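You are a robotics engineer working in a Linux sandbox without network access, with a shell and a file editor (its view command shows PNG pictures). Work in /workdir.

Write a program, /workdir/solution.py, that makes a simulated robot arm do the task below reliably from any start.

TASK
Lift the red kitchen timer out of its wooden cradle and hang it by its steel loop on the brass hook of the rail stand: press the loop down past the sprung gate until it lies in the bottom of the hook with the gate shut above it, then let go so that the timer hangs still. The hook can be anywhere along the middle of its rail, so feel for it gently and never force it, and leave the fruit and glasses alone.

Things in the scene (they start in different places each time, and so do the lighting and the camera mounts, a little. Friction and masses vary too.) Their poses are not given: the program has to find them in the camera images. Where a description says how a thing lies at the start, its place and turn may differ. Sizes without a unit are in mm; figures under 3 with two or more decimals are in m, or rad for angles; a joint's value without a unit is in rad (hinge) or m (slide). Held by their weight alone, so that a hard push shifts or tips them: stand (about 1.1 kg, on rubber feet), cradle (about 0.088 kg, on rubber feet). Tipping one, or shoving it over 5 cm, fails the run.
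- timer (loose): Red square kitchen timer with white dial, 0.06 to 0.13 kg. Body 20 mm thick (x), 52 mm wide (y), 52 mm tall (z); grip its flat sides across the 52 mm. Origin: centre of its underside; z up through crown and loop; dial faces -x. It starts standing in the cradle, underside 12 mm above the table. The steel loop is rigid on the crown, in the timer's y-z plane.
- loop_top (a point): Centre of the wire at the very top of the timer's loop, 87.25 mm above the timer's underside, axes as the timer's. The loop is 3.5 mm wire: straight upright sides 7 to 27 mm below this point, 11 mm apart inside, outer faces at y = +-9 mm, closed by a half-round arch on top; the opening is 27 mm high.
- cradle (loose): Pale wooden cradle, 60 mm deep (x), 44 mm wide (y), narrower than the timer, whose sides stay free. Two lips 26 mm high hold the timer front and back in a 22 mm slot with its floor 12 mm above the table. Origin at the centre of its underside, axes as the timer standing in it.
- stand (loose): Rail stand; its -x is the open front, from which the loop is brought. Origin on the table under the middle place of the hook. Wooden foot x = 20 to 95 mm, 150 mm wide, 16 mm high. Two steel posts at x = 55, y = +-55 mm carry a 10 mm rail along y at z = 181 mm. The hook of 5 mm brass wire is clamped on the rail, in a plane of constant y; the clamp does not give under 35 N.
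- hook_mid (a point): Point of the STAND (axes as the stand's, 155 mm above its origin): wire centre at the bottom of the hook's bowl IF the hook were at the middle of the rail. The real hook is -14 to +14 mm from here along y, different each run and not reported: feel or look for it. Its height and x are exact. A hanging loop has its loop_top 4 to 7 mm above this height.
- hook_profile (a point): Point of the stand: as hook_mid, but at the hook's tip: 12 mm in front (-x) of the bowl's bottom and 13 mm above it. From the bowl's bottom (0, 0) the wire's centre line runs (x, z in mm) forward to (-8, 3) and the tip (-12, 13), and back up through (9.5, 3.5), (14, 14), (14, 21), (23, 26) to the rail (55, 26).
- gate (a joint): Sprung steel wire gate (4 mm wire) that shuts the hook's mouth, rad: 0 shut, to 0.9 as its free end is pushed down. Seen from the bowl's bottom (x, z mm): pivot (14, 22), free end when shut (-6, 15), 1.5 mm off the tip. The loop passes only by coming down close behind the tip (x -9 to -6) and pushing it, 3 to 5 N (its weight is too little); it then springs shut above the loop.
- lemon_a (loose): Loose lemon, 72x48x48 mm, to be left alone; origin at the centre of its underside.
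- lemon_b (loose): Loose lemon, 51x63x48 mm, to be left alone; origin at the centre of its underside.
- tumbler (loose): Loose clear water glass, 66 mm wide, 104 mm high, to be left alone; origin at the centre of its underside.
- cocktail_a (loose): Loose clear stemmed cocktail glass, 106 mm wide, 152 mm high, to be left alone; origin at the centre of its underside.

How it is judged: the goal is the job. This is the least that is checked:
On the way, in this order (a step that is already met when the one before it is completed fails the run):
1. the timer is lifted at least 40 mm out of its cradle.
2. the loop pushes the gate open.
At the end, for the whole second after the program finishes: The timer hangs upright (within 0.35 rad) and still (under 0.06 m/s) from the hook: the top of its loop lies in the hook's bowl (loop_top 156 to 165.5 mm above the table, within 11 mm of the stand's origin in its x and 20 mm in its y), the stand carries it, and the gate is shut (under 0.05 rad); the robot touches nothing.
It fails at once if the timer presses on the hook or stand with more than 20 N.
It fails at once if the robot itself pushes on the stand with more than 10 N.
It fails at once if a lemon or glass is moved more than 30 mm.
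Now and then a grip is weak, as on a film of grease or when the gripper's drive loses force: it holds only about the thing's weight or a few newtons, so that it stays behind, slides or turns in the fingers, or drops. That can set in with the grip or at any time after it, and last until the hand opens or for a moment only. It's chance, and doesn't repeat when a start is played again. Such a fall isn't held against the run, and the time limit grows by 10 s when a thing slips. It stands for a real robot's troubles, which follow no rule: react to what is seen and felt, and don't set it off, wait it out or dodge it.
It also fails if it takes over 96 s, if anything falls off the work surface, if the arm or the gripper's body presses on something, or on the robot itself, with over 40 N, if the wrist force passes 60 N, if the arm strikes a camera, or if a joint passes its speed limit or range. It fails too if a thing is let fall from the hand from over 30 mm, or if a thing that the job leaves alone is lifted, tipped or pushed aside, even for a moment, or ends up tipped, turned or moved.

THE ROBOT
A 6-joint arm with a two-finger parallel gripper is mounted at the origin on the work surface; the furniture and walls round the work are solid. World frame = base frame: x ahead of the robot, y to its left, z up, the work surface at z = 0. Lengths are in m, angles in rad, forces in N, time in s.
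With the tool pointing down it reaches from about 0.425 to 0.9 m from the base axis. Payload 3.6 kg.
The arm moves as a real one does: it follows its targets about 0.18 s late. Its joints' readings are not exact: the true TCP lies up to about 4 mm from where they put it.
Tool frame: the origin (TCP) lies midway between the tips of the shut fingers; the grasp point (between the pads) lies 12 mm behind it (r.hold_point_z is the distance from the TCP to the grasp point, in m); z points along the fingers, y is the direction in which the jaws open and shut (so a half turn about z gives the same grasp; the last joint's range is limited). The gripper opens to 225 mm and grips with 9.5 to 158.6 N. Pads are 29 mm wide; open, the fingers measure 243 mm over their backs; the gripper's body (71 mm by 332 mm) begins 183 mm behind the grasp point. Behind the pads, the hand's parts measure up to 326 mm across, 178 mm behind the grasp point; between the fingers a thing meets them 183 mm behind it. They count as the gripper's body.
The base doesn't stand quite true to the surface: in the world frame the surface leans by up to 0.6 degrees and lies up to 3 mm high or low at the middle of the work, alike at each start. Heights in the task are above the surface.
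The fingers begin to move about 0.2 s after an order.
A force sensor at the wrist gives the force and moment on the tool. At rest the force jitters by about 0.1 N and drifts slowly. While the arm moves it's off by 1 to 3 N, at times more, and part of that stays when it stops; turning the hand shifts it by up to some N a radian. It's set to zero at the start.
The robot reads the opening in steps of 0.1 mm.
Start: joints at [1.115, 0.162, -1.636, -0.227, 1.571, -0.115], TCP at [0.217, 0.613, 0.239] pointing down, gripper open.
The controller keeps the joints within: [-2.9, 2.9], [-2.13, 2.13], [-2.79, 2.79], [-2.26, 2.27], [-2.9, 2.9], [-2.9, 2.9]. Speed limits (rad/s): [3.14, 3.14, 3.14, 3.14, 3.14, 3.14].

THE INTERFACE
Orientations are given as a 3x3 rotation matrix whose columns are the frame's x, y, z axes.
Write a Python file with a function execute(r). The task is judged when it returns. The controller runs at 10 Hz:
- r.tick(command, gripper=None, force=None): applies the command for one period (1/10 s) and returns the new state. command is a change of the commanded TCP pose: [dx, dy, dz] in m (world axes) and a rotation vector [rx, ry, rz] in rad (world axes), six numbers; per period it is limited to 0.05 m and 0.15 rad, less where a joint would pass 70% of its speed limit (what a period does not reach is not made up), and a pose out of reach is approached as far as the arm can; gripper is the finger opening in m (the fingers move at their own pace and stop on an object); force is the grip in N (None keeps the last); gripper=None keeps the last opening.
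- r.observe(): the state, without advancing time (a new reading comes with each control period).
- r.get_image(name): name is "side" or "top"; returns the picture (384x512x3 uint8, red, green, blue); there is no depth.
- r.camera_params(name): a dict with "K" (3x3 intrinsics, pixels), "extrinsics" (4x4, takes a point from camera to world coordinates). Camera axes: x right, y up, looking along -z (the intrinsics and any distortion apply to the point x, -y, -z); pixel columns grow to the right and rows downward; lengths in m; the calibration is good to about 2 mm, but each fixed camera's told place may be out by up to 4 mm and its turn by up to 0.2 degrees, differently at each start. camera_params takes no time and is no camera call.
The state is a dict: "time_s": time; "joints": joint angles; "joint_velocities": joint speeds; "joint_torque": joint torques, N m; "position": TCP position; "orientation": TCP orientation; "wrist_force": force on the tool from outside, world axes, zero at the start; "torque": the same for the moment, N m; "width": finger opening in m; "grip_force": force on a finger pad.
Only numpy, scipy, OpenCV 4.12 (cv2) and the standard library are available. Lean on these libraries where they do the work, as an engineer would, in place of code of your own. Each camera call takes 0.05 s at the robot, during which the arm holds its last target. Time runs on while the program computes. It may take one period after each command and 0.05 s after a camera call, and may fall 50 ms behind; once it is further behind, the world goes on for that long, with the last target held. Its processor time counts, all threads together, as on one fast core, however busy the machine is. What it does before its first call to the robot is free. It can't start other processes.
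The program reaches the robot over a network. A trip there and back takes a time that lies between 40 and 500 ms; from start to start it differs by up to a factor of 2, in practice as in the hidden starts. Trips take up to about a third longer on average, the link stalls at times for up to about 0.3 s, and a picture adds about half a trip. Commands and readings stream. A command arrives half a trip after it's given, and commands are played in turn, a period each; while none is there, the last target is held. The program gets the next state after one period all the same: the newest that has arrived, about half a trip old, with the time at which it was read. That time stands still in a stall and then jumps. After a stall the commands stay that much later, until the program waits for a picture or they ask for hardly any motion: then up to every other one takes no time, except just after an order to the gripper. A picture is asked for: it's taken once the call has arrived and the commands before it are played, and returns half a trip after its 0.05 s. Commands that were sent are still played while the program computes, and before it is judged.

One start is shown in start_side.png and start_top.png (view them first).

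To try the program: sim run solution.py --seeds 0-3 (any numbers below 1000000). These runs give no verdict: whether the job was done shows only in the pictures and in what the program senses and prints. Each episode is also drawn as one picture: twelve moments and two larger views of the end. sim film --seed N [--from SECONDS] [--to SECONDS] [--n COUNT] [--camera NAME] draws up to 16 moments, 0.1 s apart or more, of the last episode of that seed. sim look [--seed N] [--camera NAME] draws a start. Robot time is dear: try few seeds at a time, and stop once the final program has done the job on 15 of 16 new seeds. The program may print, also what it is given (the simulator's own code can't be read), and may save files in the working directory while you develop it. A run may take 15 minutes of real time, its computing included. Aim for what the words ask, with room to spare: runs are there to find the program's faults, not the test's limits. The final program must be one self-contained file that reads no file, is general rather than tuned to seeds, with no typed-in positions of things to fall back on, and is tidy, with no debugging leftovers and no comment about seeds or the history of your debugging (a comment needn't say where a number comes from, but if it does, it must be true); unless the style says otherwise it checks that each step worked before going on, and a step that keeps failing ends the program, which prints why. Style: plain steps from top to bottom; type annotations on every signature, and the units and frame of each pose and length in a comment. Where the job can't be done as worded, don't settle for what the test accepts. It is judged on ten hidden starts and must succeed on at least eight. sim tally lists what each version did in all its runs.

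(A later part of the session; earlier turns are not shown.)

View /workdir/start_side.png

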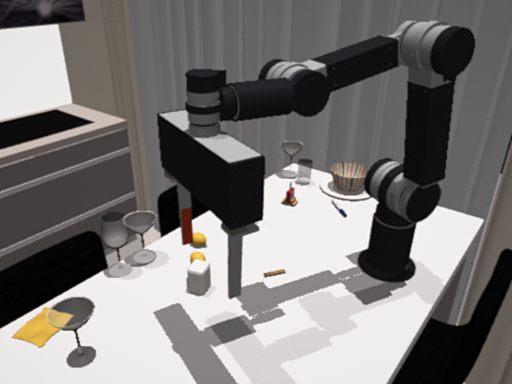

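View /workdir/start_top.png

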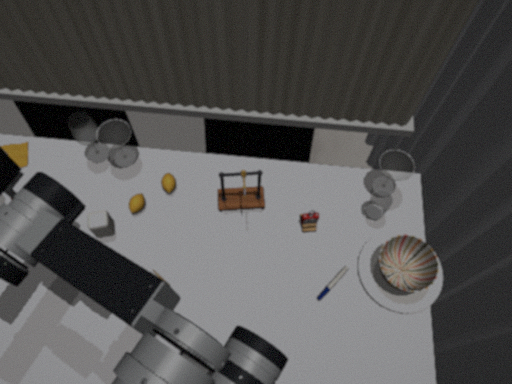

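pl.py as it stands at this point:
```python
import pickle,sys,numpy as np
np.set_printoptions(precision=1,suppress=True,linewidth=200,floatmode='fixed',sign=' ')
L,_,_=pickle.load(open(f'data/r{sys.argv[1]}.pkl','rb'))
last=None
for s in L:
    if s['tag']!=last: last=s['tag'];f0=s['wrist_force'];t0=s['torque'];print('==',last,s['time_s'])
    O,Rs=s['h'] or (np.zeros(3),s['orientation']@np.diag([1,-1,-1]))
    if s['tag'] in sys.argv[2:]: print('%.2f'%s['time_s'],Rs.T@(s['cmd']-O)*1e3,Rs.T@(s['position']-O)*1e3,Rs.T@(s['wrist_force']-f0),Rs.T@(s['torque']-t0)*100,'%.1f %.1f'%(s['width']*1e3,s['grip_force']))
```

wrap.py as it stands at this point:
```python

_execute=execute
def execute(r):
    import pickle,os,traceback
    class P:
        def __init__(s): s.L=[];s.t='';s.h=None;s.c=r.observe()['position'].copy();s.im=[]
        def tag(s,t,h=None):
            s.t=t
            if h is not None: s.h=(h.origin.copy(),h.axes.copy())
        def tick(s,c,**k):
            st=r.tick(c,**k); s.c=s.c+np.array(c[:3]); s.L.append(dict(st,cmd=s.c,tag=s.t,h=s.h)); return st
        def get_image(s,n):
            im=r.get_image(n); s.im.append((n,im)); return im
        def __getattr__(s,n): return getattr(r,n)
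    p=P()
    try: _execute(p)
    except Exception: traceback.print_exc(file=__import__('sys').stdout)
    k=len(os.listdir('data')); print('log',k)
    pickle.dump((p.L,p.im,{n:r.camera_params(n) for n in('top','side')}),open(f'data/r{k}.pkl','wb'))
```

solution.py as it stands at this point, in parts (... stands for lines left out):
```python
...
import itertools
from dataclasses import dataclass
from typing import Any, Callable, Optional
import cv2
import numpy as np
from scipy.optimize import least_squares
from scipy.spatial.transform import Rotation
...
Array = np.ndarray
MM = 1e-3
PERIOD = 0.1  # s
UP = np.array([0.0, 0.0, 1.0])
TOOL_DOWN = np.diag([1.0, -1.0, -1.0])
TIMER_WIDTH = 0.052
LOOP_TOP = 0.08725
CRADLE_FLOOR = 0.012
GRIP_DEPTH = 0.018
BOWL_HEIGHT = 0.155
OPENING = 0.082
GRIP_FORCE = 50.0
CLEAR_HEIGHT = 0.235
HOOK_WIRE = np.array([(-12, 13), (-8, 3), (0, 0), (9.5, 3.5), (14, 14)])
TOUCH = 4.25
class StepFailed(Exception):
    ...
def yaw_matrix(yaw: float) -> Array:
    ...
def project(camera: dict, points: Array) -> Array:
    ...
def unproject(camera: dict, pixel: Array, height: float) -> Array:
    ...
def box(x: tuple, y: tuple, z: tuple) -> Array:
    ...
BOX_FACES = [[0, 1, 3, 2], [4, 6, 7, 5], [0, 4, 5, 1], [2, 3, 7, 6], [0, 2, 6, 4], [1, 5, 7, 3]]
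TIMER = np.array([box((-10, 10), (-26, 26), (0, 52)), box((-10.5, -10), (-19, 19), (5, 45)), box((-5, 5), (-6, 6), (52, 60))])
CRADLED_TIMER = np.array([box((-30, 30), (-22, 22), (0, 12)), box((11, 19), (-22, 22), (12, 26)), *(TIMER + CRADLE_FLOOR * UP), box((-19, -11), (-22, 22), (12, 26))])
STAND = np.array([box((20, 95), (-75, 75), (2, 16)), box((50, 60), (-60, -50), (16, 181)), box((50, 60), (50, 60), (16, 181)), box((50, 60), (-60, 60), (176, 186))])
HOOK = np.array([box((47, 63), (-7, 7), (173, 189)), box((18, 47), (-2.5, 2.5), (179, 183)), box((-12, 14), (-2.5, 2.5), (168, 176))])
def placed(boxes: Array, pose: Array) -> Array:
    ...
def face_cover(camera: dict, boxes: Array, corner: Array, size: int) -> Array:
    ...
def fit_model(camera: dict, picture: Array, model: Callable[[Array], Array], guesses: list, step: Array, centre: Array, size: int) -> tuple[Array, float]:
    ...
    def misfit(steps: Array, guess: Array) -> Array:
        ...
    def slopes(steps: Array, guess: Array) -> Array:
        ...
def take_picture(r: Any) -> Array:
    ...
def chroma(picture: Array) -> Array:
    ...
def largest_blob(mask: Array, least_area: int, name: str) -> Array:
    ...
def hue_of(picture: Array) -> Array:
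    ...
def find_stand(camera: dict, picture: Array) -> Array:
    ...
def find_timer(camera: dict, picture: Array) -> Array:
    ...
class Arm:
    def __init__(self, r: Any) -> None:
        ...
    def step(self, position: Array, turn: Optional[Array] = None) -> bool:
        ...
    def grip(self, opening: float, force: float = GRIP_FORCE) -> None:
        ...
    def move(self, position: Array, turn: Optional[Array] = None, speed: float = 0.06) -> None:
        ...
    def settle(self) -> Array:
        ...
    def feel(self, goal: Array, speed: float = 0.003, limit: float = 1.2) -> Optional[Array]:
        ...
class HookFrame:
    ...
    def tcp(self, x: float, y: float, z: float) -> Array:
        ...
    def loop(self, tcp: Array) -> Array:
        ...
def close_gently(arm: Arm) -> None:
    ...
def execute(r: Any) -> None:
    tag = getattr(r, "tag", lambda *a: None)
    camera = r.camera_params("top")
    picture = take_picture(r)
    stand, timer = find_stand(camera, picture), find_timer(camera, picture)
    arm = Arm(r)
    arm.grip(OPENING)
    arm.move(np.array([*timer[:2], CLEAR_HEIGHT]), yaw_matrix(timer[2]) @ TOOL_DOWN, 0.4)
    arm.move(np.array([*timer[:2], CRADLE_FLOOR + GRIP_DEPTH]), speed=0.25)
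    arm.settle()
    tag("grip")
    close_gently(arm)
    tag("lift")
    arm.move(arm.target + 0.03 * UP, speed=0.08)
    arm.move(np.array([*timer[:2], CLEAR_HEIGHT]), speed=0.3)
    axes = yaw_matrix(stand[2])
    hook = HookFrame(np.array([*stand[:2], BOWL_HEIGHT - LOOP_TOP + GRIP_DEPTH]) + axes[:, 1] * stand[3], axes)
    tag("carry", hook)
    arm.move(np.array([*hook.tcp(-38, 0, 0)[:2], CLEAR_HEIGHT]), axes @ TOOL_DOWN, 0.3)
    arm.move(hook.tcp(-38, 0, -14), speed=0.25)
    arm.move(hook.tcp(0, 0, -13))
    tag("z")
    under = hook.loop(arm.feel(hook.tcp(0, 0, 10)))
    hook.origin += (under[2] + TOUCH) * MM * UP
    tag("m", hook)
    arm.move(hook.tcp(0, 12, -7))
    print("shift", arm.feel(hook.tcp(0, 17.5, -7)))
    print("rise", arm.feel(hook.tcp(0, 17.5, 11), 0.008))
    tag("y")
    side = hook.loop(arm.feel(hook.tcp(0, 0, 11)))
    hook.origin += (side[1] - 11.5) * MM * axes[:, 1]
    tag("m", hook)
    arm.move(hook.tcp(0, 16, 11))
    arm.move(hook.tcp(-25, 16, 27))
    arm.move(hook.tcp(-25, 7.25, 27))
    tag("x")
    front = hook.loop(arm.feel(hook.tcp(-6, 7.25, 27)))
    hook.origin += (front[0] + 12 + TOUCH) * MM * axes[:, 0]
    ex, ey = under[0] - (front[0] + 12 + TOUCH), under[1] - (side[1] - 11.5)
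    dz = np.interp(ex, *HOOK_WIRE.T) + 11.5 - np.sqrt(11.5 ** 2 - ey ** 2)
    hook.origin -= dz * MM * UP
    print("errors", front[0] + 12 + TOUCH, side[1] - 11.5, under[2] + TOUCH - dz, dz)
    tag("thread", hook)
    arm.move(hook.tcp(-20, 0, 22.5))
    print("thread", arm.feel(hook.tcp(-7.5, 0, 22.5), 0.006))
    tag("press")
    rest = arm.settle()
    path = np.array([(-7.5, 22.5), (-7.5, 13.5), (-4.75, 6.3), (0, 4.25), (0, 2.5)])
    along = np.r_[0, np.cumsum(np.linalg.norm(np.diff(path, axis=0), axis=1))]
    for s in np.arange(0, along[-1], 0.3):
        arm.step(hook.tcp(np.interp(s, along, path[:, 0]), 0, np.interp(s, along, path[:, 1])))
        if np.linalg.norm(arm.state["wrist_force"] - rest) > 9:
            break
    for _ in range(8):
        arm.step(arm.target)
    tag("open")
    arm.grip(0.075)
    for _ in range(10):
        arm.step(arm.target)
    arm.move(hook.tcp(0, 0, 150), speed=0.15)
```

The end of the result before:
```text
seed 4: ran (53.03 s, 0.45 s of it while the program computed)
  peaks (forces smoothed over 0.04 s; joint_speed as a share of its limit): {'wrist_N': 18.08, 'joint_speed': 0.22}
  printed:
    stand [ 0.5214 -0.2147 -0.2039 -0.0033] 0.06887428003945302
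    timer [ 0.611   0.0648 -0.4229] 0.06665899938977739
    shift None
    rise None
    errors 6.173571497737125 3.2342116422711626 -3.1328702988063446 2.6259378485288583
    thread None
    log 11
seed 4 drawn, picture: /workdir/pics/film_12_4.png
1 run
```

```bash
cd /workdir; python3 pl.py 11 grip press open
```

View /workdir/pics/film_12_4.png

```text
==  1.2083
== grip 6.7083
6.71 [ 530.7  309.8   29.4] [ 530.7  310.2   30.0] [ 0.0  0.0  0.0] [ 0.0  0.0  0.0] 82.0 0.0
6.82 [ 530.7  309.8   29.5] [ 530.7  310.2   30.0] [ 0.2  0.2 -0.4] [ 0.1  0.1 -1.3] 82.0 0.0
6.92 [ 530.7  309.8   29.5] [ 530.7  310.1   30.0] [ 0.2  0.1 -0.2] [ 0.2  0.1  0.1] 82.0 0.0
7.00 [ 530.7  309.8   29.5] [ 530.7  310.1   30.0] [ 0.2  0.1 -0.3] [ 0.4  0.1 -0.3] 82.0 0.0
7.06 [ 530.7  309.8   29.5] [ 530.7  310.1   30.0] [ 0.2  0.3  0.0] [ 0.2 -0.3 -0.4] 82.0 0.0
7.17 [ 530.6  310.0   29.5] [ 530.7  310.1   30.0] [ 0.2  0.2 -0.1] [-1.2 -1.0 -0.2] 82.0 0.0
7.32 [ 530.5  310.2   29.5] [ 530.7  310.1   30.0] [ 0.1  0.2  0.0] [ 0.9 -1.0 -0.5] 79.0 0.0
7.39 [ 530.5  310.2   29.5] [ 530.7  310.1   30.0] [ 0.2  0.4 -0.2] [ 1.4  1.7 -0.9] 77.7 0.0
7.50 [ 530.4  310.2   29.5] [ 530.7  310.1   30.0] [ 0.1  0.4 -0.1] [ 0.7  1.4 -0.5] 75.5 0.0
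7.61 [ 530.4  310.2   29.5] [ 530.7  310.1   30.0] [ 0.2  0.5  0.0] [ 2.4 -0.5 -0.3] 73.2 0.0
7.70 [ 530.4  310.2   29.5] [ 530.7  310.1   30.0] [ 0.2  0.5 -0.2] [ 4.3  1.3  0.1] 71.5 0.1
7.82 [ 530.4  310.2   29.5] [ 530.7  310.1   30.0] [ 0.6  0.5 -0.1] [ 4.9 -1.6 -0.9] 69.0 0.1
7.92 [ 530.4  310.2   29.5] [ 530.7  310.1   30.0] [ 0.3  0.5 -0.5] [ 7.1 -0.5 -0.8] 66.9 0.1
8.00 [ 530.4  310.2   29.5] [ 530.7  310.1   30.0] [ 0.1  0.4 -0.2] [ 2.8  1.1 -0.2] 65.5 0.1
8.11 [ 530.4  310.2   29.5] [ 530.7  310.1   30.0] [ 0.3  0.7 -0.2] [ 8.5 -1.5  0.1] 63.2 0.1
8.20 [ 530.4  310.2   29.5] [ 530.7  310.1   30.0] [ 0.3  0.3 -0.3] [ 2.9  0.3 -0.4] 61.5 0.1
8.27 [ 530.4  310.2   29.5] [ 530.7  310.1   30.0] [ 0.1  0.7 -0.4] [ 7.1  0.0  0.0] 60.4 0.1
8.41 [ 530.4  310.2   29.5] [ 530.7  310.1   30.0] [ 0.1  0.7 -0.2] [ 9.9 -1.0 -0.4] 57.2 0.1
8.53 [ 530.4  310.2   29.5] [ 530.7  310.1   30.0] [ 0.3  0.6 -0.4] [ 7.7  0.4 -0.4] 54.9 0.1
8.62 [ 530.4  310.2   29.5] [ 530.7  310.1   30.0] [ 0.5  0.4 -0.2] [ 4.0 -2.5  0.2] 53.0 0.1
8.72 [ 530.4  310.2   29.5] [ 530.7  310.1   30.0] [ 0.2  0.2  0.1] [-0.9 -0.7 -0.6] 51.8 49.8
== lift 8.8083
== carry 10.8167
== z 15.0917
== m 19.1167
== y 26.0917
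== m 28.2167
== x 30.0167
== thread 36.6167
== press 40.9167
40.92 [-7.5 -0.0 22.5] [-7.5  0.2 23.0] [ 0.0  0.0  0.0] [ 0.0  0.0  0.0] 51.8 49.8
41.02 [-7.5 -0.0 22.5] [-7.5  0.2 23.0] [-0.1  0.2  0.0] [ 0.5 -0.1  0.1] 51.8 49.8
41.10 [-7.5 -0.0 22.5] [-7.5  0.2 23.0] [-0.0  0.1  0.1] [ 0.2  0.6 -0.4] 51.8 49.8
41.22 [-7.5 -0.0 22.5] [-7.5  0.2 23.0] [ 0.1  0.2  0.1] [ 0.5 -0.5 -0.8] 51.8 49.8
41.31 [-7.5 -0.0 22.2] [-7.5  0.2 23.0] [-0.1  0.2  0.3] [ 0.4 -0.3 -0.5] 51.8 49.8
41.41 [-7.5 -0.0 21.9] [-7.5  0.2 23.0] [ 0.0  0.2  0.1] [ 0.2 -0.1 -0.1] 51.8 49.8
41.52 [-7.5 -0.0 21.6] [-7.5  0.2 23.0] [-0.0  0.3 -0.2] [ 1.3  0.2 -0.8] 51.8 49.8
41.62 [-7.5 -0.0 21.3] [-7.5  0.2 23.0] [-0.1  0.3 -0.0] [ 0.1 -0.2 -0.6] 51.8 49.8
41.67 [-7.5 -0.0 21.0] [-7.4  0.2 23.0] [-0.9  0.3  1.0] [ 1.7  9.1 -0.5] 51.8 49.8
41.81 [-7.5 -0.0 20.7] [-7.7  0.3 22.3] [-0.1  0.5 -0.0] [-0.9 -1.3  0.3] 51.8 49.8
41.89 [-7.5 -0.0 20.4] [-7.7  0.3 22.1] [ 0.1  0.3  0.2] [-1.0 -0.8  0.3] 51.8 49.8
42.02 [-7.5 -0.0 20.1] [-7.8  0.3 21.7] [-0.1  0.3  0.0] [ 0.6 -0.9 -0.3] 51.8 49.8
42.12 [-7.5 -0.0 19.8] [-7.2  0.1 21.9] [ 0.0 -0.1  0.3] [-0.9 -1.4 -0.0] 51.8 49.8
42.17 [-7.5 -0.0 19.5] [-6.7 -0.0 22.1] [ 0.1  0.3  0.1] [ 0.1 -1.3 -0.1] 51.8 49.8
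42.33 [-7.5 -0.0 19.2] [-5.7 -0.1 22.4] [ 0.0  0.3  0.3] [-0.3  0.1 -0.4] 51.8 49.8
42.38 [-7.5 -0.0 18.9] [-5.5 -0.2 22.5] [-0.3  0.5  0.2] [ 1.0  1.1  0.4] 51.8 49.8
42.50 [-7.5 -0.0 18.6] [-6.1  0.0 21.5] [-0.2  0.5  0.0] [ 1.8  1.5 -0.4] 51.8 49.8
42.62 [-7.5 -0.0 18.3] [-6.8  0.3 20.6] [-0.1  0.2  0.0] [ 0.7  0.7 -0.5] 51.8 49.8
42.73 [-7.5 -0.0 18.0] [-7.0  0.4 20.0] [ 0.1  0.3  0.5] [-2.3  1.6 -0.0] 51.8 49.8
42.82 [-7.5 -0.0 17.7] [-7.1  0.4 19.7] [-0.2 -0.1  1.8] [-12.0   8.6  -0.4] 51.8 49.8
42.89 [-7.5 -0.0 17.4] [-7.0  0.3 19.5] [ 0.0 -0.2  1.9] [-16.4   6.2  -1.0] 51.8 49.8
43.02 [-7.5 -0.0 17.1] [-7.2  0.4 19.0] [-0.3 -0.5  1.9] [-19.4   8.8  -0.9] 51.8 49.8
43.10 [-7.5 -0.0 16.8] [-7.2  0.4 18.7] [-0.3 -0.1  1.9] [-19.1  11.3  -0.9] 51.8 49.8
43.22 [-7.5 -0.0 16.5] [-7.3  0.4 18.3] [-0.7 -0.6  1.7] [-18.5  13.5  -1.0] 51.8 49.8
43.30 [-7.5 -0.0 16.2] [-7.4  0.4 18.0] [-0.5 -0.5  1.8] [-22.8  14.8  -0.9] 51.8 49.8
43.41 [-7.5 -0.0 15.9] [-7.3  0.4 17.7] [-0.6 -0.6  1.9] [-22.7  16.9  -1.5] 51.8 49.8
43.49 [-7.5 -0.0 15.6] [-7.4  0.4 17.4] [-0.7 -0.7  2.0] [-24.6  16.5  -0.9] 51.8 49.8
43.61 [-7.5 -0.0 15.3] [-7.4  0.4 17.1] [-0.6 -0.3  2.1] [-20.3  18.3  -1.2] 51.8 49.8
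43.66 [-7.5 -0.0 15.0] [-7.4  0.4 16.9] [-0.8 -0.2  2.2] [-20.5  20.6  -1.3] 51.8 49.8
43.80 [-7.5 -0.0 14.7] [-7.4  0.5 16.5] [-0.6 -0.4  1.9] [-19.5  24.3  -1.5] 51.8 49.8
43.92 [-7.5 -0.0 14.4] [-7.4  0.5 16.1] [-0.8 -0.2  2.0] [-18.9  29.2  -1.0] 51.8 49.8
43.97 [-7.5 -0.0 14.1] [-7.4  0.5 15.9] [-0.9 -0.2  2.0] [-18.6  31.0  -1.7] 51.8 49.8
44.11 [-7.5 -0.0 13.8] [-7.4  0.5 15.5] [-1.1 -0.1  2.0] [-17.2  36.9  -0.6] 51.8 49.8
44.21 [-7.5 -0.0 13.5] [-7.4  0.5 15.2] [-1.5 -0.3  2.0] [-16.2  40.7  -0.8] 51.8 49.8
44.30 [-7.4 -0.0 13.2] [-7.4  0.5 14.9] [-1.6 -0.0  1.9] [-15.4  45.3  -1.6] 51.8 49.8
44.40 [-7.3 -0.0 12.9] [-7.5  0.5 14.6] [-1.8 -0.0  1.7] [-15.0  50.3  -1.9] 51.8 49.8
44.51 [-7.2 -0.0 12.7] [-7.5  0.5 14.3] [-2.1 -0.2  1.8] [-13.1  56.8  -1.4] 51.8 49.8
44.62 [-7.1 -0.0 12.4] [-7.4  0.5 13.9] [-2.3  0.2  1.8] [-11.0  62.9  -1.5] 51.8 49.8
44.72 [-7.0 -0.0 12.1] [-7.4  0.4 13.7] [-2.5  0.1  1.7] [-10.4  68.3  -1.5] 51.8 49.8
44.79 [-6.9 -0.0 11.8] [-7.3  0.4 13.4] [-2.5 -0.1  1.4] [-12.0  71.3  -1.4] 51.8 49.8
44.89 [-6.8 -0.0 11.5] [-7.2  0.4 13.2] [-2.6  0.4  1.8] [-5.1 72.1 -1.5] 51.8 49.8
45.02 [-6.6 -0.0 11.3] [-7.1  0.3 12.8] [-3.0 -0.2  1.6] [-12.9  79.0  -1.9] 51.8 49.8
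45.12 [-6.5 -0.0 11.0] [-6.9  0.3 12.6] [-3.0  0.2  1.5] [-8.1 81.9 -2.0] 51.8 49.8
45.17 [-6.4 -0.0 10.7] [-6.9  0.4 12.4] [-3.1  0.1  1.4] [-13.1  89.3  -1.7] 51.8 49.8
45.27 [-6.3 -0.0 10.4] [-6.8  0.6 12.1] [-2.7  0.4  1.1] [ 0.4 75.7 -1.3] 51.8 49.8
45.41 [-6.2 -0.0 10.1] [-6.3  0.6 11.9] [-0.1  0.3  0.2] [ 0.2 -0.4 -0.2] 51.8 49.8
45.52 [-6.1 -0.0  9.9] [-6.2  0.5 11.7] [-0.0  0.4 -0.1] [ 0.2  0.7  0.4] 51.8 49.8
45.62 [-6.0 -0.0  9.6] [-6.0  0.5 11.5] [ 0.1  0.5 -0.1] [ 0.1  0.3 -0.2] 51.8 49.8
45.72 [-5.9 -0.0  9.3] [-5.8  0.4 11.2] [-0.0  0.4  0.9] [-1.6  0.3 -0.3] 51.8 49.8
45.82 [-5.8 -0.0  9.0] [-6.2  0.6 10.5] [-0.2  0.4  0.2] [ 1.0  1.8 -0.2] 51.8 49.8
45.92 [-5.7 -0.0  8.7] [-6.1  0.5 10.2] [-0.0  0.2  0.2] [-0.2  0.4  0.0] 51.8 49.8
45.96 [-5.6 -0.0  8.5] [-6.1  0.5 10.2] [-0.0  0.1  0.2] [ 0.4  0.4  0.2] 51.8 49.8
46.12 [-5.5 -0.0  8.2] [-5.8  0.4  9.8] [ 0.1  0.3  0.1] [ 0.5  0.4 -0.0] 51.8 49.8
46.22 [-5.4 -0.0  7.9] [-5.7  0.4  9.5] [ 0.2  0.6  0.0] [ 8.7 -2.8 -0.3] 51.8 49.8
46.30 [-5.3 -0.0  7.6] [-5.7  0.1  9.3] [-0.2  0.3 -0.0] [-0.3  0.7 -0.9] 51.8 49.8
46.41 [-5.1 -0.0  7.3] [-5.6  0.0  9.0] [-0.0  0.1  0.0] [ 0.6  0.1 -0.3] 51.8 49.8
46.51 [-5.0 -0.0  7.0] [-5.5  0.1  8.7] [ 0.1  0.7 -0.0] [ 4.7 -3.4 -0.5] 51.8 49.8
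46.62 [-4.9 -0.0  6.8] [-5.3  0.3  8.4] [-0.0  0.4 -0.0] [ 1.0 -0.2 -0.2] 51.8 49.8
46.68 [-4.8 -0.0  6.5] [-5.2  0.3  8.3] [-0.1  0.4  0.2] [ 0.4  0.1 -0.5] 51.8 49.8
46.82 [-4.7 -0.0  6.3] [-5.1  0.3  7.9] [-0.0  0.6 -0.0] [ 0.4 -0.5 -0.2] 51.8 49.8
46.92 [-4.4 -0.0  6.1] [-5.0  0.3  7.6] [-0.0  0.7 -0.1] [ 0.5 -0.3 -0.2] 51.8 49.8
47.01 [-4.1 -0.0  6.0] [-4.9  0.2  7.3] [ 0.1  0.3  0.1] [ 0.4  0.3  0.1] 51.8 49.8
47.12 [-3.8 -0.0  5.9] [-4.8  0.2  7.1] [-0.1  0.2  0.1] [-0.5 -1.6  0.0] 51.8 49.8
47.23 [-3.6 -0.0  5.8] [-4.6  0.1  6.8] [ 0.2  0.1  0.7] [-4.2 -7.2 -0.3] 51.8 49.8
47.27 [-3.3 -0.0  5.7] [-4.6  0.1  6.7] [ 0.4 -0.0  0.8] [ -7.0 -11.4  -0.3] 51.8 49.8
47.42 [-3.0 -0.0  5.5] [-4.5  0.1  6.3] [ 0.9 -0.4  2.9] [-21.4 -30.9  -0.5] 51.8 49.8
47.51 [-2.7 -0.0  5.4] [-4.4  0.3  6.0] [ 1.2 -1.6  3.8] [-50.3 -41.8  -0.4] 51.8 49.8
47.62 [-2.5 -0.0  5.3] [-4.4  0.4  5.8] [ 1.2 -2.0  5.7] [-67.4 -38.8  -1.0] 51.8 49.8
47.73 [-2.2 -0.0  5.2] [-4.4  0.5  5.5] [ 1.0 -2.7  7.1] [-81.3 -35.1  -1.0] 51.8 49.9
47.82 [-1.9 -0.0  5.1] [-4.3  0.5  5.3] [ 0.7 -2.9  8.6] [-95.2 -24.9  -1.1] 51.8 49.9
47.88 [-1.9 -0.0  5.1] [-4.2  0.5  5.1] [ 0.5 -3.0  9.8] [-105.3  -21.0   -1.9] 51.8 49.9
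48.00 [-1.9 -0.0  5.1] [-4.1  0.5  4.9] [ 0.1 -3.8 12.3] [-124.3  -10.9   -2.3] 51.8 49.9
48.09 [-1.9 -0.0  5.1] [-4.0  0.4  4.7] [-0.3 -3.7 14.1] [-120.4   -2.6   -2.1] 51.8 49.9
48.21 [-1.9 -0.0  5.1] [-3.9  0.4  4.6] [-0.8 -3.8 17.6] [-122.0   12.5   -2.1] 51.8 49.9
48.32 [-1.9 -0.0  5.1] [-3.9  0.2  4.4] [-0.7 -4.5 16.9] [-140.5   10.2   -3.0] 51.8 49.9
48.42 [-1.9 -0.0  5.1] [-3.9  0.2  4.4] [-0.4 -4.5 17.8] [-140.9   12.2   -3.7] 51.8 49.9
48.52 [-1.9 -0.0  5.1] [-3.9  0.2  4.4] [-0.7 -4.4 17.9] [-142.4   12.2   -3.0] 51.8 49.9
48.60 [-1.9 -0.0  5.1] [-3.9  0.2  4.4] [-0.8 -4.1 17.9] [-141.6   12.8   -3.4] 51.8 49.9
== open 48.6
48.60 [-1.9 -0.0  5.1] [-3.9  0.2  4.4] [ 0.0  0.0  0.0] [ 0.0  0.0  0.0] 51.8 49.9
48.82 [-1.9 -0.0  5.1] [-3.9  0.2  4.4] [-0.1 -0.0 -0.1] [-0.1 -0.3  0.4] 51.8 49.9
48.91 [-1.9 -0.0  5.1] [-3.9  0.2  4.4] [ 0.0 -0.1 -0.0] [-0.3 -0.6  0.3] 51.8 49.9
49.01 [-1.9 -0.0  5.1] [-3.9  0.2  4.4] [ 0.1 -0.2  0.2] [-0.4  0.0  0.2] 51.8 49.9
49.12 [-1.9 -0.0  5.1] [-3.9  0.3  4.3] [ 2.7  1.8 -8.7] [ 88.4 -44.7   4.2] 52.3 1.9
49.23 [-1.9 -0.0  5.1] [-4.2  0.7  3.6] [  0.7   4.4 -17.8] [141.1 -12.6   4.7] 63.2 0.0
49.31 [-1.9 -0.0  5.1] [-4.2  0.7  3.4] [  0.9   4.5 -17.3] [142.1 -14.4   3.1] 72.3 0.0
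49.42 [-1.9 -0.0  5.1] [-3.4  0.5  4.0] [  0.7   4.4 -16.6] [141.5 -15.3   3.1] 74.8 0.0
49.51 [-1.9 -0.0  5.1] [-2.6  0.3  4.7] [  1.3   4.4 -17.1] [142.6 -15.5   2.8] 75.0 0.0
49.60 [-1.9 -0.0  5.1] [-2.1  0.1  5.2] [  1.1   4.5 -17.2] [142.8 -14.6   2.9] 75.0 0.0
49.71 [-1.9 -0.0  5.1] [-1.7 -0.0  5.5] [  0.9   4.5 -17.2] [142.3 -14.2   2.8] 75.0 0.0
49.81 [-1.9 -0.0  6.2] [-1.5 -0.1  5.7] [  0.9   4.6 -17.2] [143.0 -12.9   3.3] 75.0 0.0
49.91 [-1.9 -0.0  9.4] [-1.4 -0.1  5.8] [  0.8   4.5 -17.3] [142.4 -12.8   3.2] 75.0 0.0
50.02 [-1.8 -0.0 14.8] [-1.7 -0.0  5.6] [  0.8   4.5 -17.3] [143.1 -12.9   2.7] 75.0 0.0
50.08 [-1.7 -0.0 22.0] [-1.9  0.1  5.5] [  0.5   3.9 -17.1] [136.2 -10.0   2.6] 75.0 0.0
50.21 [-1.6 -0.0 31.0] [-2.6  0.6  5.4] [  1.3   4.1 -17.1] [140.7 -17.6   3.9] 75.0 0.0
50.32 [-1.4 -0.0 41.3] [-3.0  0.8  8.5] [  0.1   4.5 -18.7] [143.1 -15.5   2.2] 75.0 0.0
50.38 [-1.3 -0.0 52.7] [-2.6  0.7 12.8] [  0.7   4.6 -18.8] [141.7 -16.5   3.1] 75.0 0.0
50.50 [-1.1 -0.0 64.9] [-1.9  0.4 22.3] [  1.1   4.0 -17.8] [141.4 -14.6   3.2] 75.0 0.0
50.62 [-1.0 -0.0 77.5] [-1.5  0.3 33.6] [  0.8   5.0 -18.0] [142.3 -14.2   2.7] 75.0 0.0
50.69 [-0.8 -0.0 90.1] [-1.3  0.2 41.5] [  1.0   3.7 -18.1] [141.9 -13.4   2.9] 75.0 0.0
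50.80 [ -0.6  -0.0 102.3] [-1.1  0.2 53.6] [  0.0   4.5 -17.8] [142.4 -13.9   2.8] 75.0 0.0
50.92 [ -0.5  -0.0 113.8] [-0.8  0.1 67.7] [  0.9   5.2 -17.5] [142.2 -14.2   3.4] 75.0 0.0
51.02 [ -0.3  -0.0 124.1] [-0.6  0.0 80.1] [  1.3   4.9 -17.2] [141.9 -14.0   2.9] 75.0 0.0
51.11 [ -0.2  -0.0 133.0] [-0.5 -0.0 91.4] [  1.1   4.2 -17.2] [142.3 -15.2   3.2] 75.0 0.0
51.20 [ -0.1  -0.0 140.3] [ -0.3  -0.1 102.4] [  1.0   4.9 -17.7] [141.8 -14.3   2.5] 75.0 0.0
51.33 [ -0.1  -0.0 145.6] [ -0.2  -0.1 116.3] [  0.6   5.3 -16.7] [141.2 -13.8   2.7] 75.0 0.0
51.41 [ -0.0  -0.0 148.9] [ -0.1  -0.2 124.5] [  1.4   4.8 -16.9] [142.2 -14.2   2.4] 75.0 0.0
51.52 [ -0.0  -0.0 150.0] [ -0.0  -0.1 133.5] [  0.8   5.1 -17.2] [144.0 -13.7   3.3] 75.0 0.0
```

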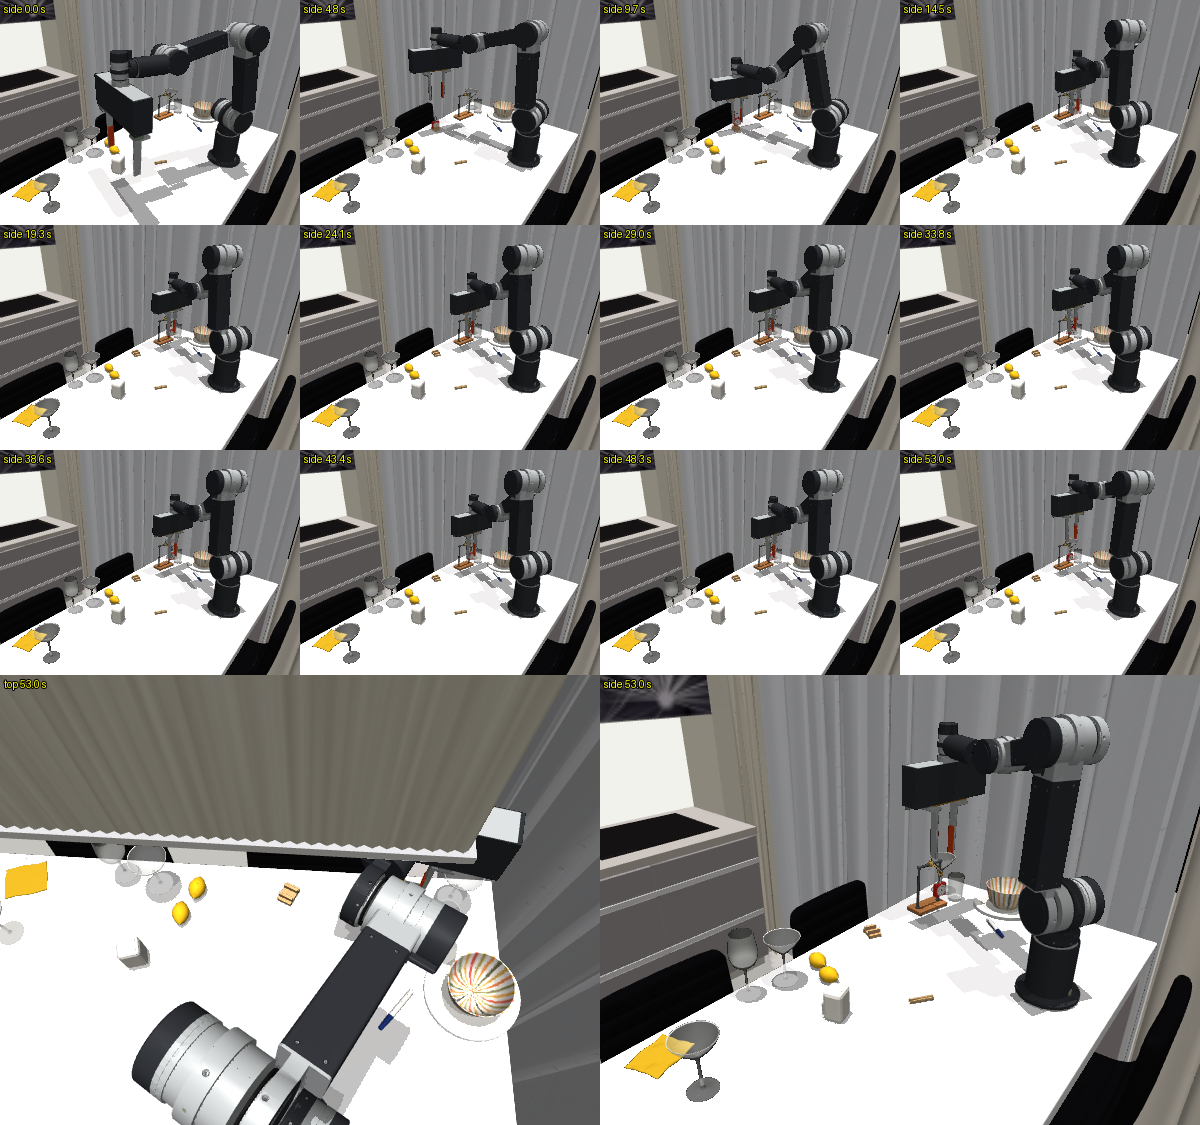

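```bash
cd /workdir; cat > t2.py <<'E'
from solution import *
import pickle
np.set_printoptions(precision=4,suppress=True)
d=pickle.load(open('data/p0.pkl','rb'))
class R:
    def __init__(s,n):s.n=n
    def get_image(s,n): return d['img'][s.n][0]
T=take_picture(R('top'));s=find_stand(d['top'],T);t=find_timer(d['top'],T)
S=take_picture(R('side'));c=chroma(S)
print(fit_model(d['side'],c,lambda p: placed(np.vstack([STAND, HOOK + [0, p[3], 0]]), p),[s],np.array([MM,MM,.02,2*MM]),np.array([s[0]+.05,s[1],.08]),72))
print(fit_model(d['side'],c,lambda p: placed(CRADLED_TIMER, p),[t],np.array([MM,MM,.04]),np.array([t[0],t[1],.04]),24))
for k in range(10):
    d=pickle.load(open(f'data/p{k}.pkl','rb')); print(d['top']['extrinsics'][:3,3],d['top']['K'][[0,1,0,1],[0,1,2,2]])
o=[]
for k in range(10):
    d=pickle.load(open(f'data/p{k}.pkl','rb'));T=np.mean(d['img']['top'],0)
    o.append(cv2.resize((T[95:175,370:450,::-1]*1.7).clip(0,255).astype('u1'),None,fx=4,fy=4,interpolation=cv2.INTER_CUBIC))
cv2.imwrite('m1.png',np.vstack([np.hstack(o[:5]),np.hstack(o[5:])]))
d=pickle.load(open('data/p0.pkl','rb'))
for z in (.6,.65,.7,.75,.8): print(z,project(d['side'],np.array([.217,.612,z])))
E
python3 t2.py
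```

View /workdir/m1.png

```text
stand [ 0.4991  0.0338 -0.0905  0.0119] 0.3494999771680763
timer [ 0.6597 -0.058  -0.0178] 0.1089841179835562
(array([ 0.4803,  0.0542, -0.0633,  0.0144]), np.float64(0.2851540153421553))
(array([ 0.6552, -0.0453, -0.0418]), np.float64(0.13705014443514174))
[-0.0302 -0.0221  1.3072] [445.9042 445.9042 250.9235 184.2337]
[-0.0261 -0.035   1.3017] [445.9042 445.9042 250.9235 184.2337]
[-0.0279 -0.0336  1.3042] [445.9042 445.9042 250.9235 184.2337]
[-0.028  -0.0408  1.3261] [445.9042 445.9042 250.9235 184.2337]
[-0.0436 -0.0403  1.3307] [445.9042 445.9042 250.9235 184.2337]
[-0.0261 -0.0236  1.3005] [445.9042 445.9042 250.9235 184.2337]
[-0.0525 -0.0347  1.331 ] [445.9042 445.9042 250.9235 184.2337]
[-0.0438 -0.0539  1.3303] [445.9042 445.9042 250.9235 184.2337]
[-0.0535 -0.0272  1.3209] [445.9042 445.9042 250.9235 184.2337]
[-0.0561 -0.0406  1.3269] [445.9042 445.9042 250.9235 184.2337]
0.6 [188.2684 119.5698]
0.65 [186.1138  95.0884]
0.7 [183.8487  69.3509]
0.75 [181.4642  42.2582]
0.8 [178.9508  13.7001]
```

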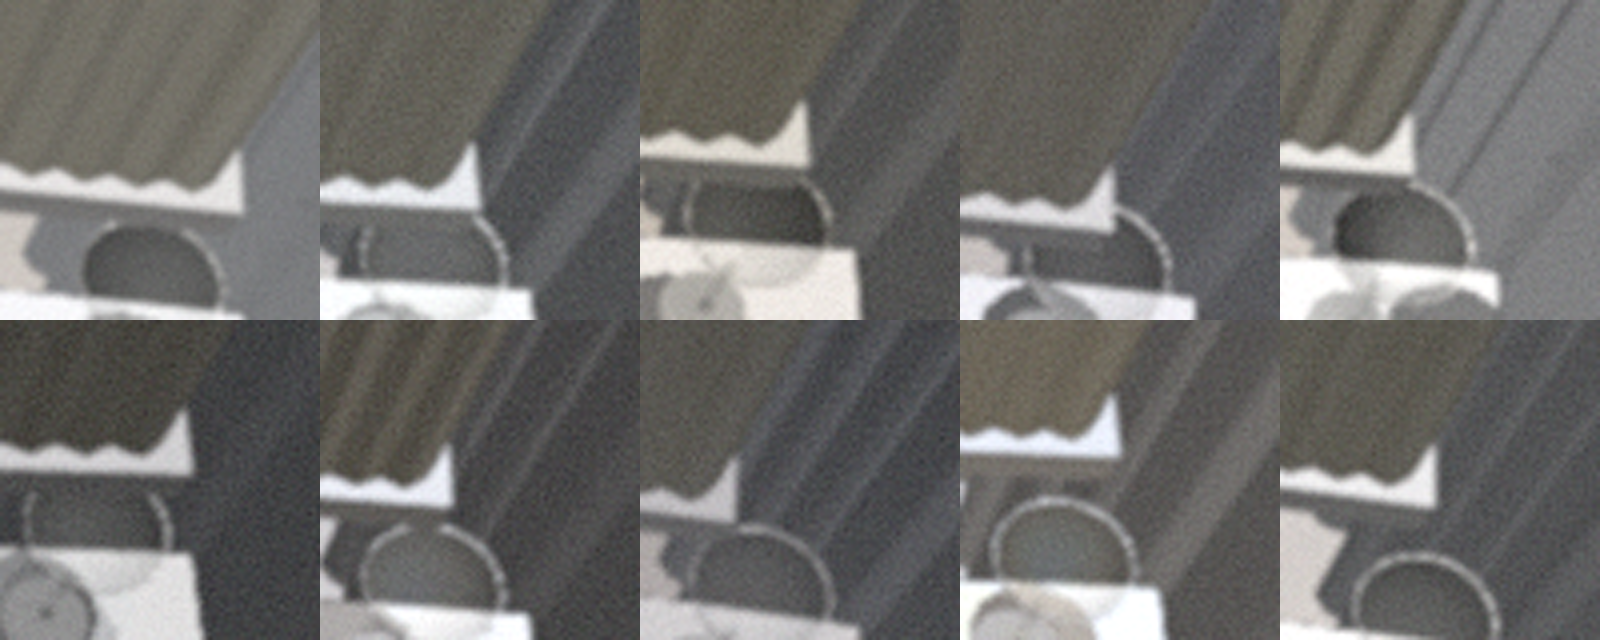

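```bash
cd /workdir; cat > t3.py <<'E'
from solution import *
import pickle
np.set_printoptions(precision=4,suppress=True)
px=np.array([(243,212),(161,210),(170,164),(155,231),(135,173),(193,152),(133,187),(98,203),(159,136),(156,187)])/4+[369.6,94.6]
D=[pickle.load(open(f'data/p{k}.pkl','rb')) for k in range(10)]
o=least_squares(lambda p:np.ravel([project(d['top'],p)-u for d,u in zip(D,px)]),[.3,-.2,.9]);print('lamp',o.x,o.fun.std())
class R:
    def get_image(s,n): return d['img'][n][0]
for d in D:
    T=take_picture(R());s=find_stand(d['top'],T)
    c=np.array([.0575,0,0])
    print(fit_model(d['top'],chroma(T),lambda p: placed((np.vstack([STAND, HOOK + [0, p[3], 0]])-c)*[p[4],p[5],p[6]]+c, p),[np.r_[s,1,1,1]],np.array([MM,MM,.02,2*MM,.02,.01,.02]),np.array([s[0]+.05,s[1],.08]),72))
d=D[3];T=np.mean(d['img']['top'],0)[...,::-1]
cv2.imwrite('m1.png',cv2.resize((T*1.5).clip(0,255).astype('u1'),None,fx=3,fy=3,interpolation=cv2.INTER_CUBIC))
E
python3 t3.py
```

View /workdir/m1.png

```text
lamp [ 0.1862 -0.1556  0.9617] 2.2396183272719647
stand [ 0.4991  0.0338 -0.0905  0.0119] 0.3494999771680763
(array([ 0.4993,  0.0334, -0.0836,  0.0128,  0.9705,  0.9782,  0.982 ]), np.float64(0.30369808632747436))
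stand [ 0.5215 -0.2144 -0.2085 -0.0033] 0.07833897571001043
(array([ 0.5214, -0.2146, -0.2046, -0.0036,  0.9676,  0.9658,  0.9885]), np.float64(0.05810455307143731))
stand [ 0.5257  0.2283 -0.0266  0.0016] 0.10103506199829554
(array([ 0.526 ,  0.2283, -0.0275,  0.0027,  0.9629,  0.9766,  0.9832]), np.float64(0.10871319748864511))
stand [ 0.4229  0.1407 -0.2032 -0.0019] 0.0976294138607871
(array([ 0.4232,  0.1408, -0.2061, -0.0006,  0.9534,  0.9761,  0.9728]), np.float64(0.08441851467556151))
stand [ 0.5425 -0.0867 -0.2748 -0.0023] 0.09148795407026428
(array([ 0.5422, -0.0869, -0.271 , -0.0022,  0.9728,  0.9813,  1.0108]), np.float64(0.08334522364212006))
stand [ 0.473   0.0342 -0.0944  0.0117] 0.09194914548508924
(array([ 0.4732,  0.0344, -0.0929,  0.0121,  0.9758,  0.9753,  0.9757]), np.float64(0.07917520890577562))
stand [ 0.4809 -0.0299 -0.2241 -0.0087] 0.07823701057068523
(array([ 0.481 , -0.0303, -0.2167, -0.0085,  0.9577,  0.9753,  0.9778]), np.float64(0.06271227022891333))
stand [ 0.5343  0.062   0.2315 -0.0129] 0.1119401070807134
(array([ 0.5347,  0.0618,  0.2339, -0.013 ,  0.9513,  0.9798,  0.9883]), np.float64(0.13583772675692357))
stand [ 0.5108 -0.2428  0.2143  0.0124] 0.09366287508909922
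(array([ 0.511 , -0.2427,  0.2143,  0.0112,  0.9557,  0.9787,  0.9773]), np.float64(0.08601441547410876))
stand [ 0.4643  0.2292  0.2434 -0.0142] 0.3729446666732238
(array([ 0.4646,  0.229 ,  0.2482, -0.0139,  0.9635,  0.9782,  0.9785]), np.float64(0.29175742842042873))
```

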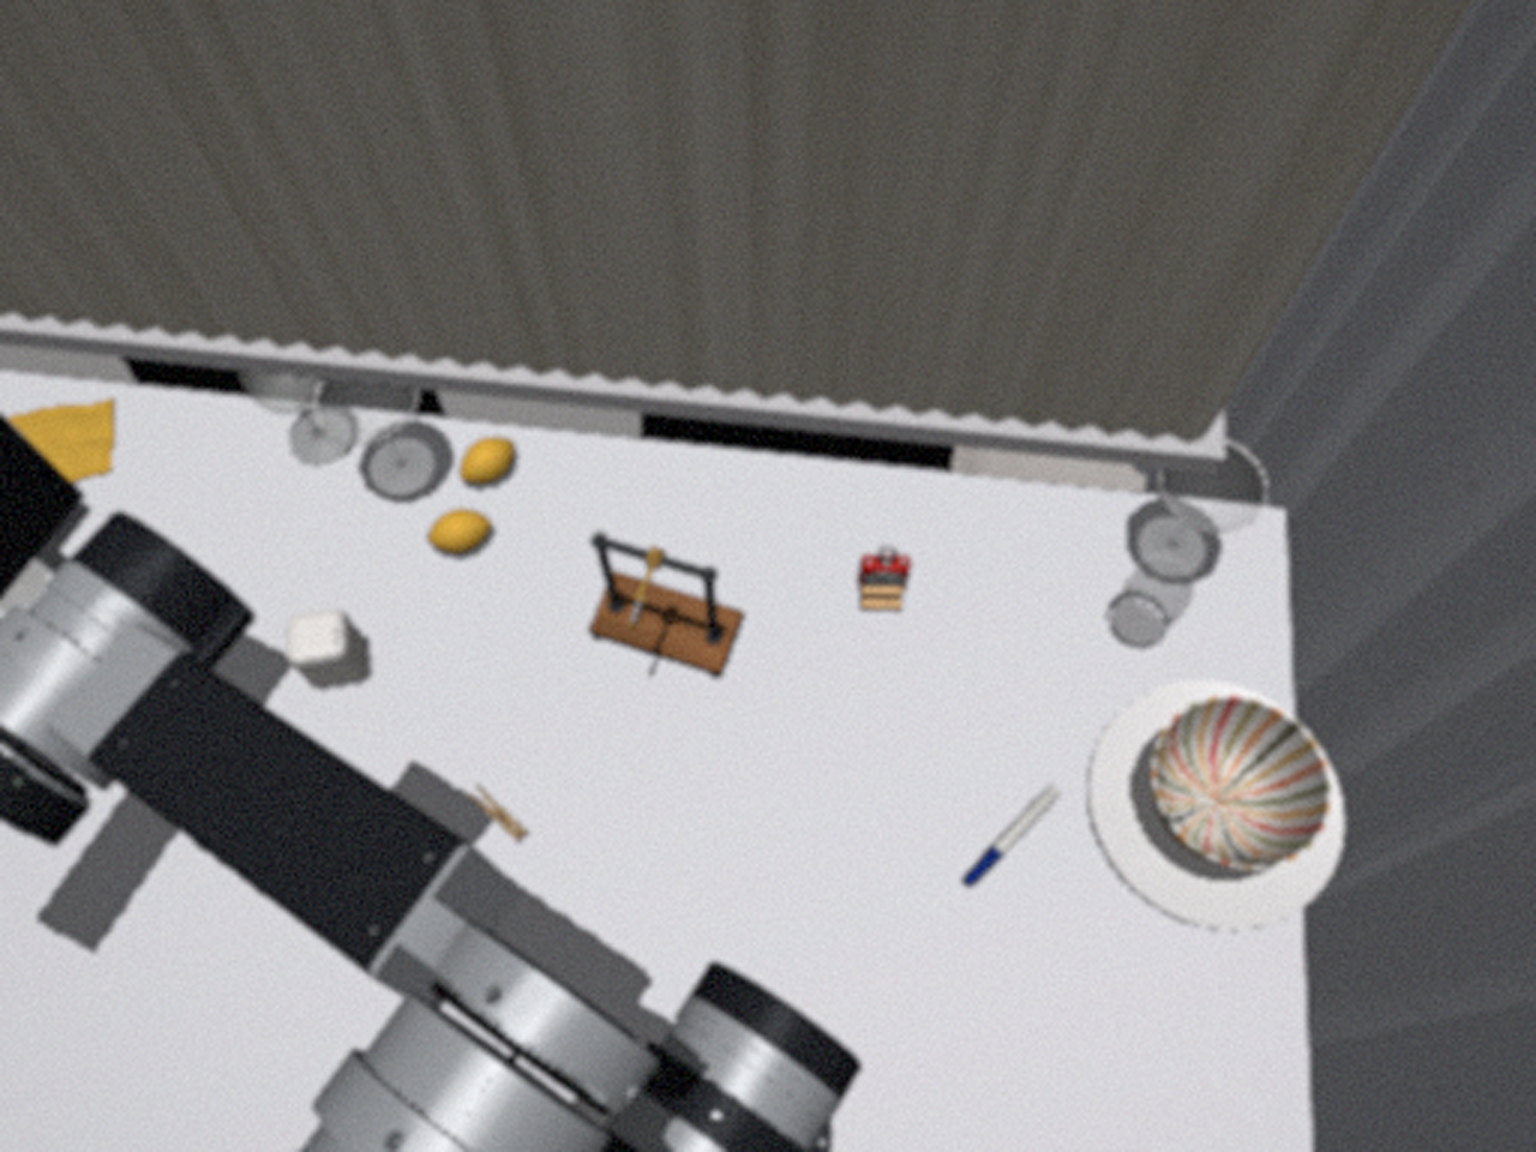

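```bash
cd /workdir; python3 - <<'E'
s=open('solution.py').read()
a=s.index('    path = np.array([(-7.5'); b=s.index('    tag("open")')
s=s[:a]+'''    path = np.array([(-7.7, 22.5), (-7.7, 14), (-5.6, 8.5), (-2, 8.5)])
    along = np.r_[0, np.cumsum(np.linalg.norm(np.diff(path, axis=0), axis=1))]
    for s in np.arange(0, along[-1], 0.3):
        arm.step(hook.tcp(np.interp(s, along, path[:, 0]), 0, np.interp(s, along, path[:, 1])))
        if np.linalg.norm(arm.state["wrist_force"] - rest) > 7:
            print("hard")
            break
    print("left", arm.settle() - rest)
    tag("bowl")
    bowl = arm.feel(hook.tcp(0, 0, 2), 0.0015, 0.8)
    print("bowl", hook.loop(bowl))
'''+s[b:]
open('solution.py','w').write(s)
E
cat solution.py wrap.py > dev.py; sim run dev.py --seeds 0-3; cat > gr.py <<'E'
import pickle,sys,numpy as np
for k in sys.argv[1:]:
    L,_,_=pickle.load(open(f'data/r{k}.pkl','rb'))
    G=[s for s in L if s['tag']=='grip'];R=G[0]['orientation']@np.diag([1,-1,-1]);t0=np.mean([s['torque'] for s in G[:4]],0)
    print(k,' '.join('%.0f:%.0f/%.1f'%(s['width']*1e3,(R.T@(s['torque']-t0))[0]*100,s['grip_force']) for s in G[4:]))
E
python3 gr.py 12 13 14 15
```

```text
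seed 0: ran (55.08 s, 0.6 s of it while the program computed)
  peaks (forces smoothed over 0.04 s; joint_speed as a share of its limit): {'wrist_N': 8.25, 'joint_speed': 0.23}
  printed:
    stand [ 0.4991  0.0338 -0.0898  0.0118] 0.3423505386278263
    timer [ 0.6596 -0.058  -0.0193] 0.09190166206289191
    shift None
    rise [0.50180441 0.06337252 0.08891484]
    errors -0.6654956201595823 5.078696950973615 -0.25158036548953033 1.2914931267754675
    thread None
    left [ 0.02979928 -0.02717606  0.107693  ]
    bowl [-0.76413605  0.43345787  5.10668754]
    log 15
seed 1: ran (54.63 s, 0.57 s of it while the program computed)
  peaks (forces smoothed over 0.04 s; joint_speed as a share of its limit): {'wrist_N': 8.15, 'joint_speed': 0.26}
  printed:
    stand [ 0.5257  0.2283 -0.0263  0.0016] 0.08207218421039547
    timer [ 0.6355 -0.2312 -0.054 ] 0.09459509192963395
    shift None
    rise None
    errors -6.319765398354583 2.163261663432042 1.47777980997899 2.487283972165388
    thread None
    left [ 0.20457869 -0.15140542  0.15401781]
    bowl [-0.8742849   0.42421612  6.35259966]
    log 12
seed 2: ran (55.59 s, 0.68 s of it while the program computed)
  peaks (forces smoothed over 0.04 s; joint_speed as a share of its limit): {'wrist_N': 9.21, 'joint_speed': 0.21}
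  printed:
    stand [ 0.5424 -0.0874 -0.2651 -0.0021] 0.07231121562158525
    timer [ 0.5925  0.153  -0.284 ] 0.10372188298127899
    shift None
    rise None
    errors 2.0978534255562753 1.8832380001290154 2.882562034339457 0.9378110654586553
    thread None
    left [ 0.16705002 -0.12928297 -0.10774979]
    bowl [-0.83994486  0.43548277  5.3175093 ]
    log 13
seed 3: ran (55.61 s, 0.71 s of it while the program computed)
  peaks (forces smoothed over 0.04 s; joint_speed as a share of its limit): {'wrist_N': 10.96, 'joint_speed': 0.25}
  printed:
    stand [ 0.4229  0.1409 -0.204  -0.002 ] 0.07972700369050886
    timer [ 0.5521 -0.0912  0.0829] 0.07983727688298471
    shift None
    rise [0.42627017 0.15647475 0.08706659]
    errors -3.965656284307329 4.089772626471049 2.115227049754589 2.1071036951703306
    thread None
    left [ 0.117387   -0.15755804 -0.07435772]
    bowl [-0.42410762  0.39151127  3.97264767]
    log 14
seed 0 drawn, picture: /workdir/pics/film_16_0.png
seed 1 drawn, picture: /workdir/pics/film_16_1.png
seed 2 drawn, picture: /workdir/pics/film_16_2.png
seed 3 drawn, picture: /workdir/pics/film_16_3.png
4 run
12 82:-0/0.0 82:-1/0.0 80:-1/0.0 78:0/0.0 76:-1/0.0 74:1/0.0 73:0/0.0 70:-1/0.0 68:-0/0.0 66:-1/0.0 64:-0/0.0 62:0/0.0 60:1/0.0 58:-9/0.1 56:-10/0.1 54:-20/0.1 52:-9/0.1 52:-10/49.9
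13 82:1/0.0 82:1/0.0 79:0/0.0 78:0/0.0 76:2/0.0 74:0/0.0 72:0/0.0 70:0/0.0 68:1/0.0 65:0/0.0 64:1/0.0 62:0/0.0 60:6/0.1 58:4/0.0 56:4/0.0 53:6/0.1 52:-5/49.7
14 82:1/0.0 82:0/0.0 81:1/0.0 78:0/0.0 77:0/0.0 75:0/0.0 73:1/0.0 71:1/0.0 68:0/0.0 66:1/0.0 65:1/0.0 63:0/0.0 62:3/0.0 58:10/0.1 57:9/0.1 55:7/0.1 53:10/0.1 52:-6/49.9
15 82:0/0.0 81:1/0.0 80:2/0.0 78:2/0.0 76:1/0.0 74:1/0.0 72:2/0.0 70:0/0.0 68:2/0.0 66:0/0.0 64:2/0.0 62:2/0.0 60:2/0.1 58:9/0.2 56:10/0.1 54:23/0.1 52:9/7.0 52:-1/49.9
```

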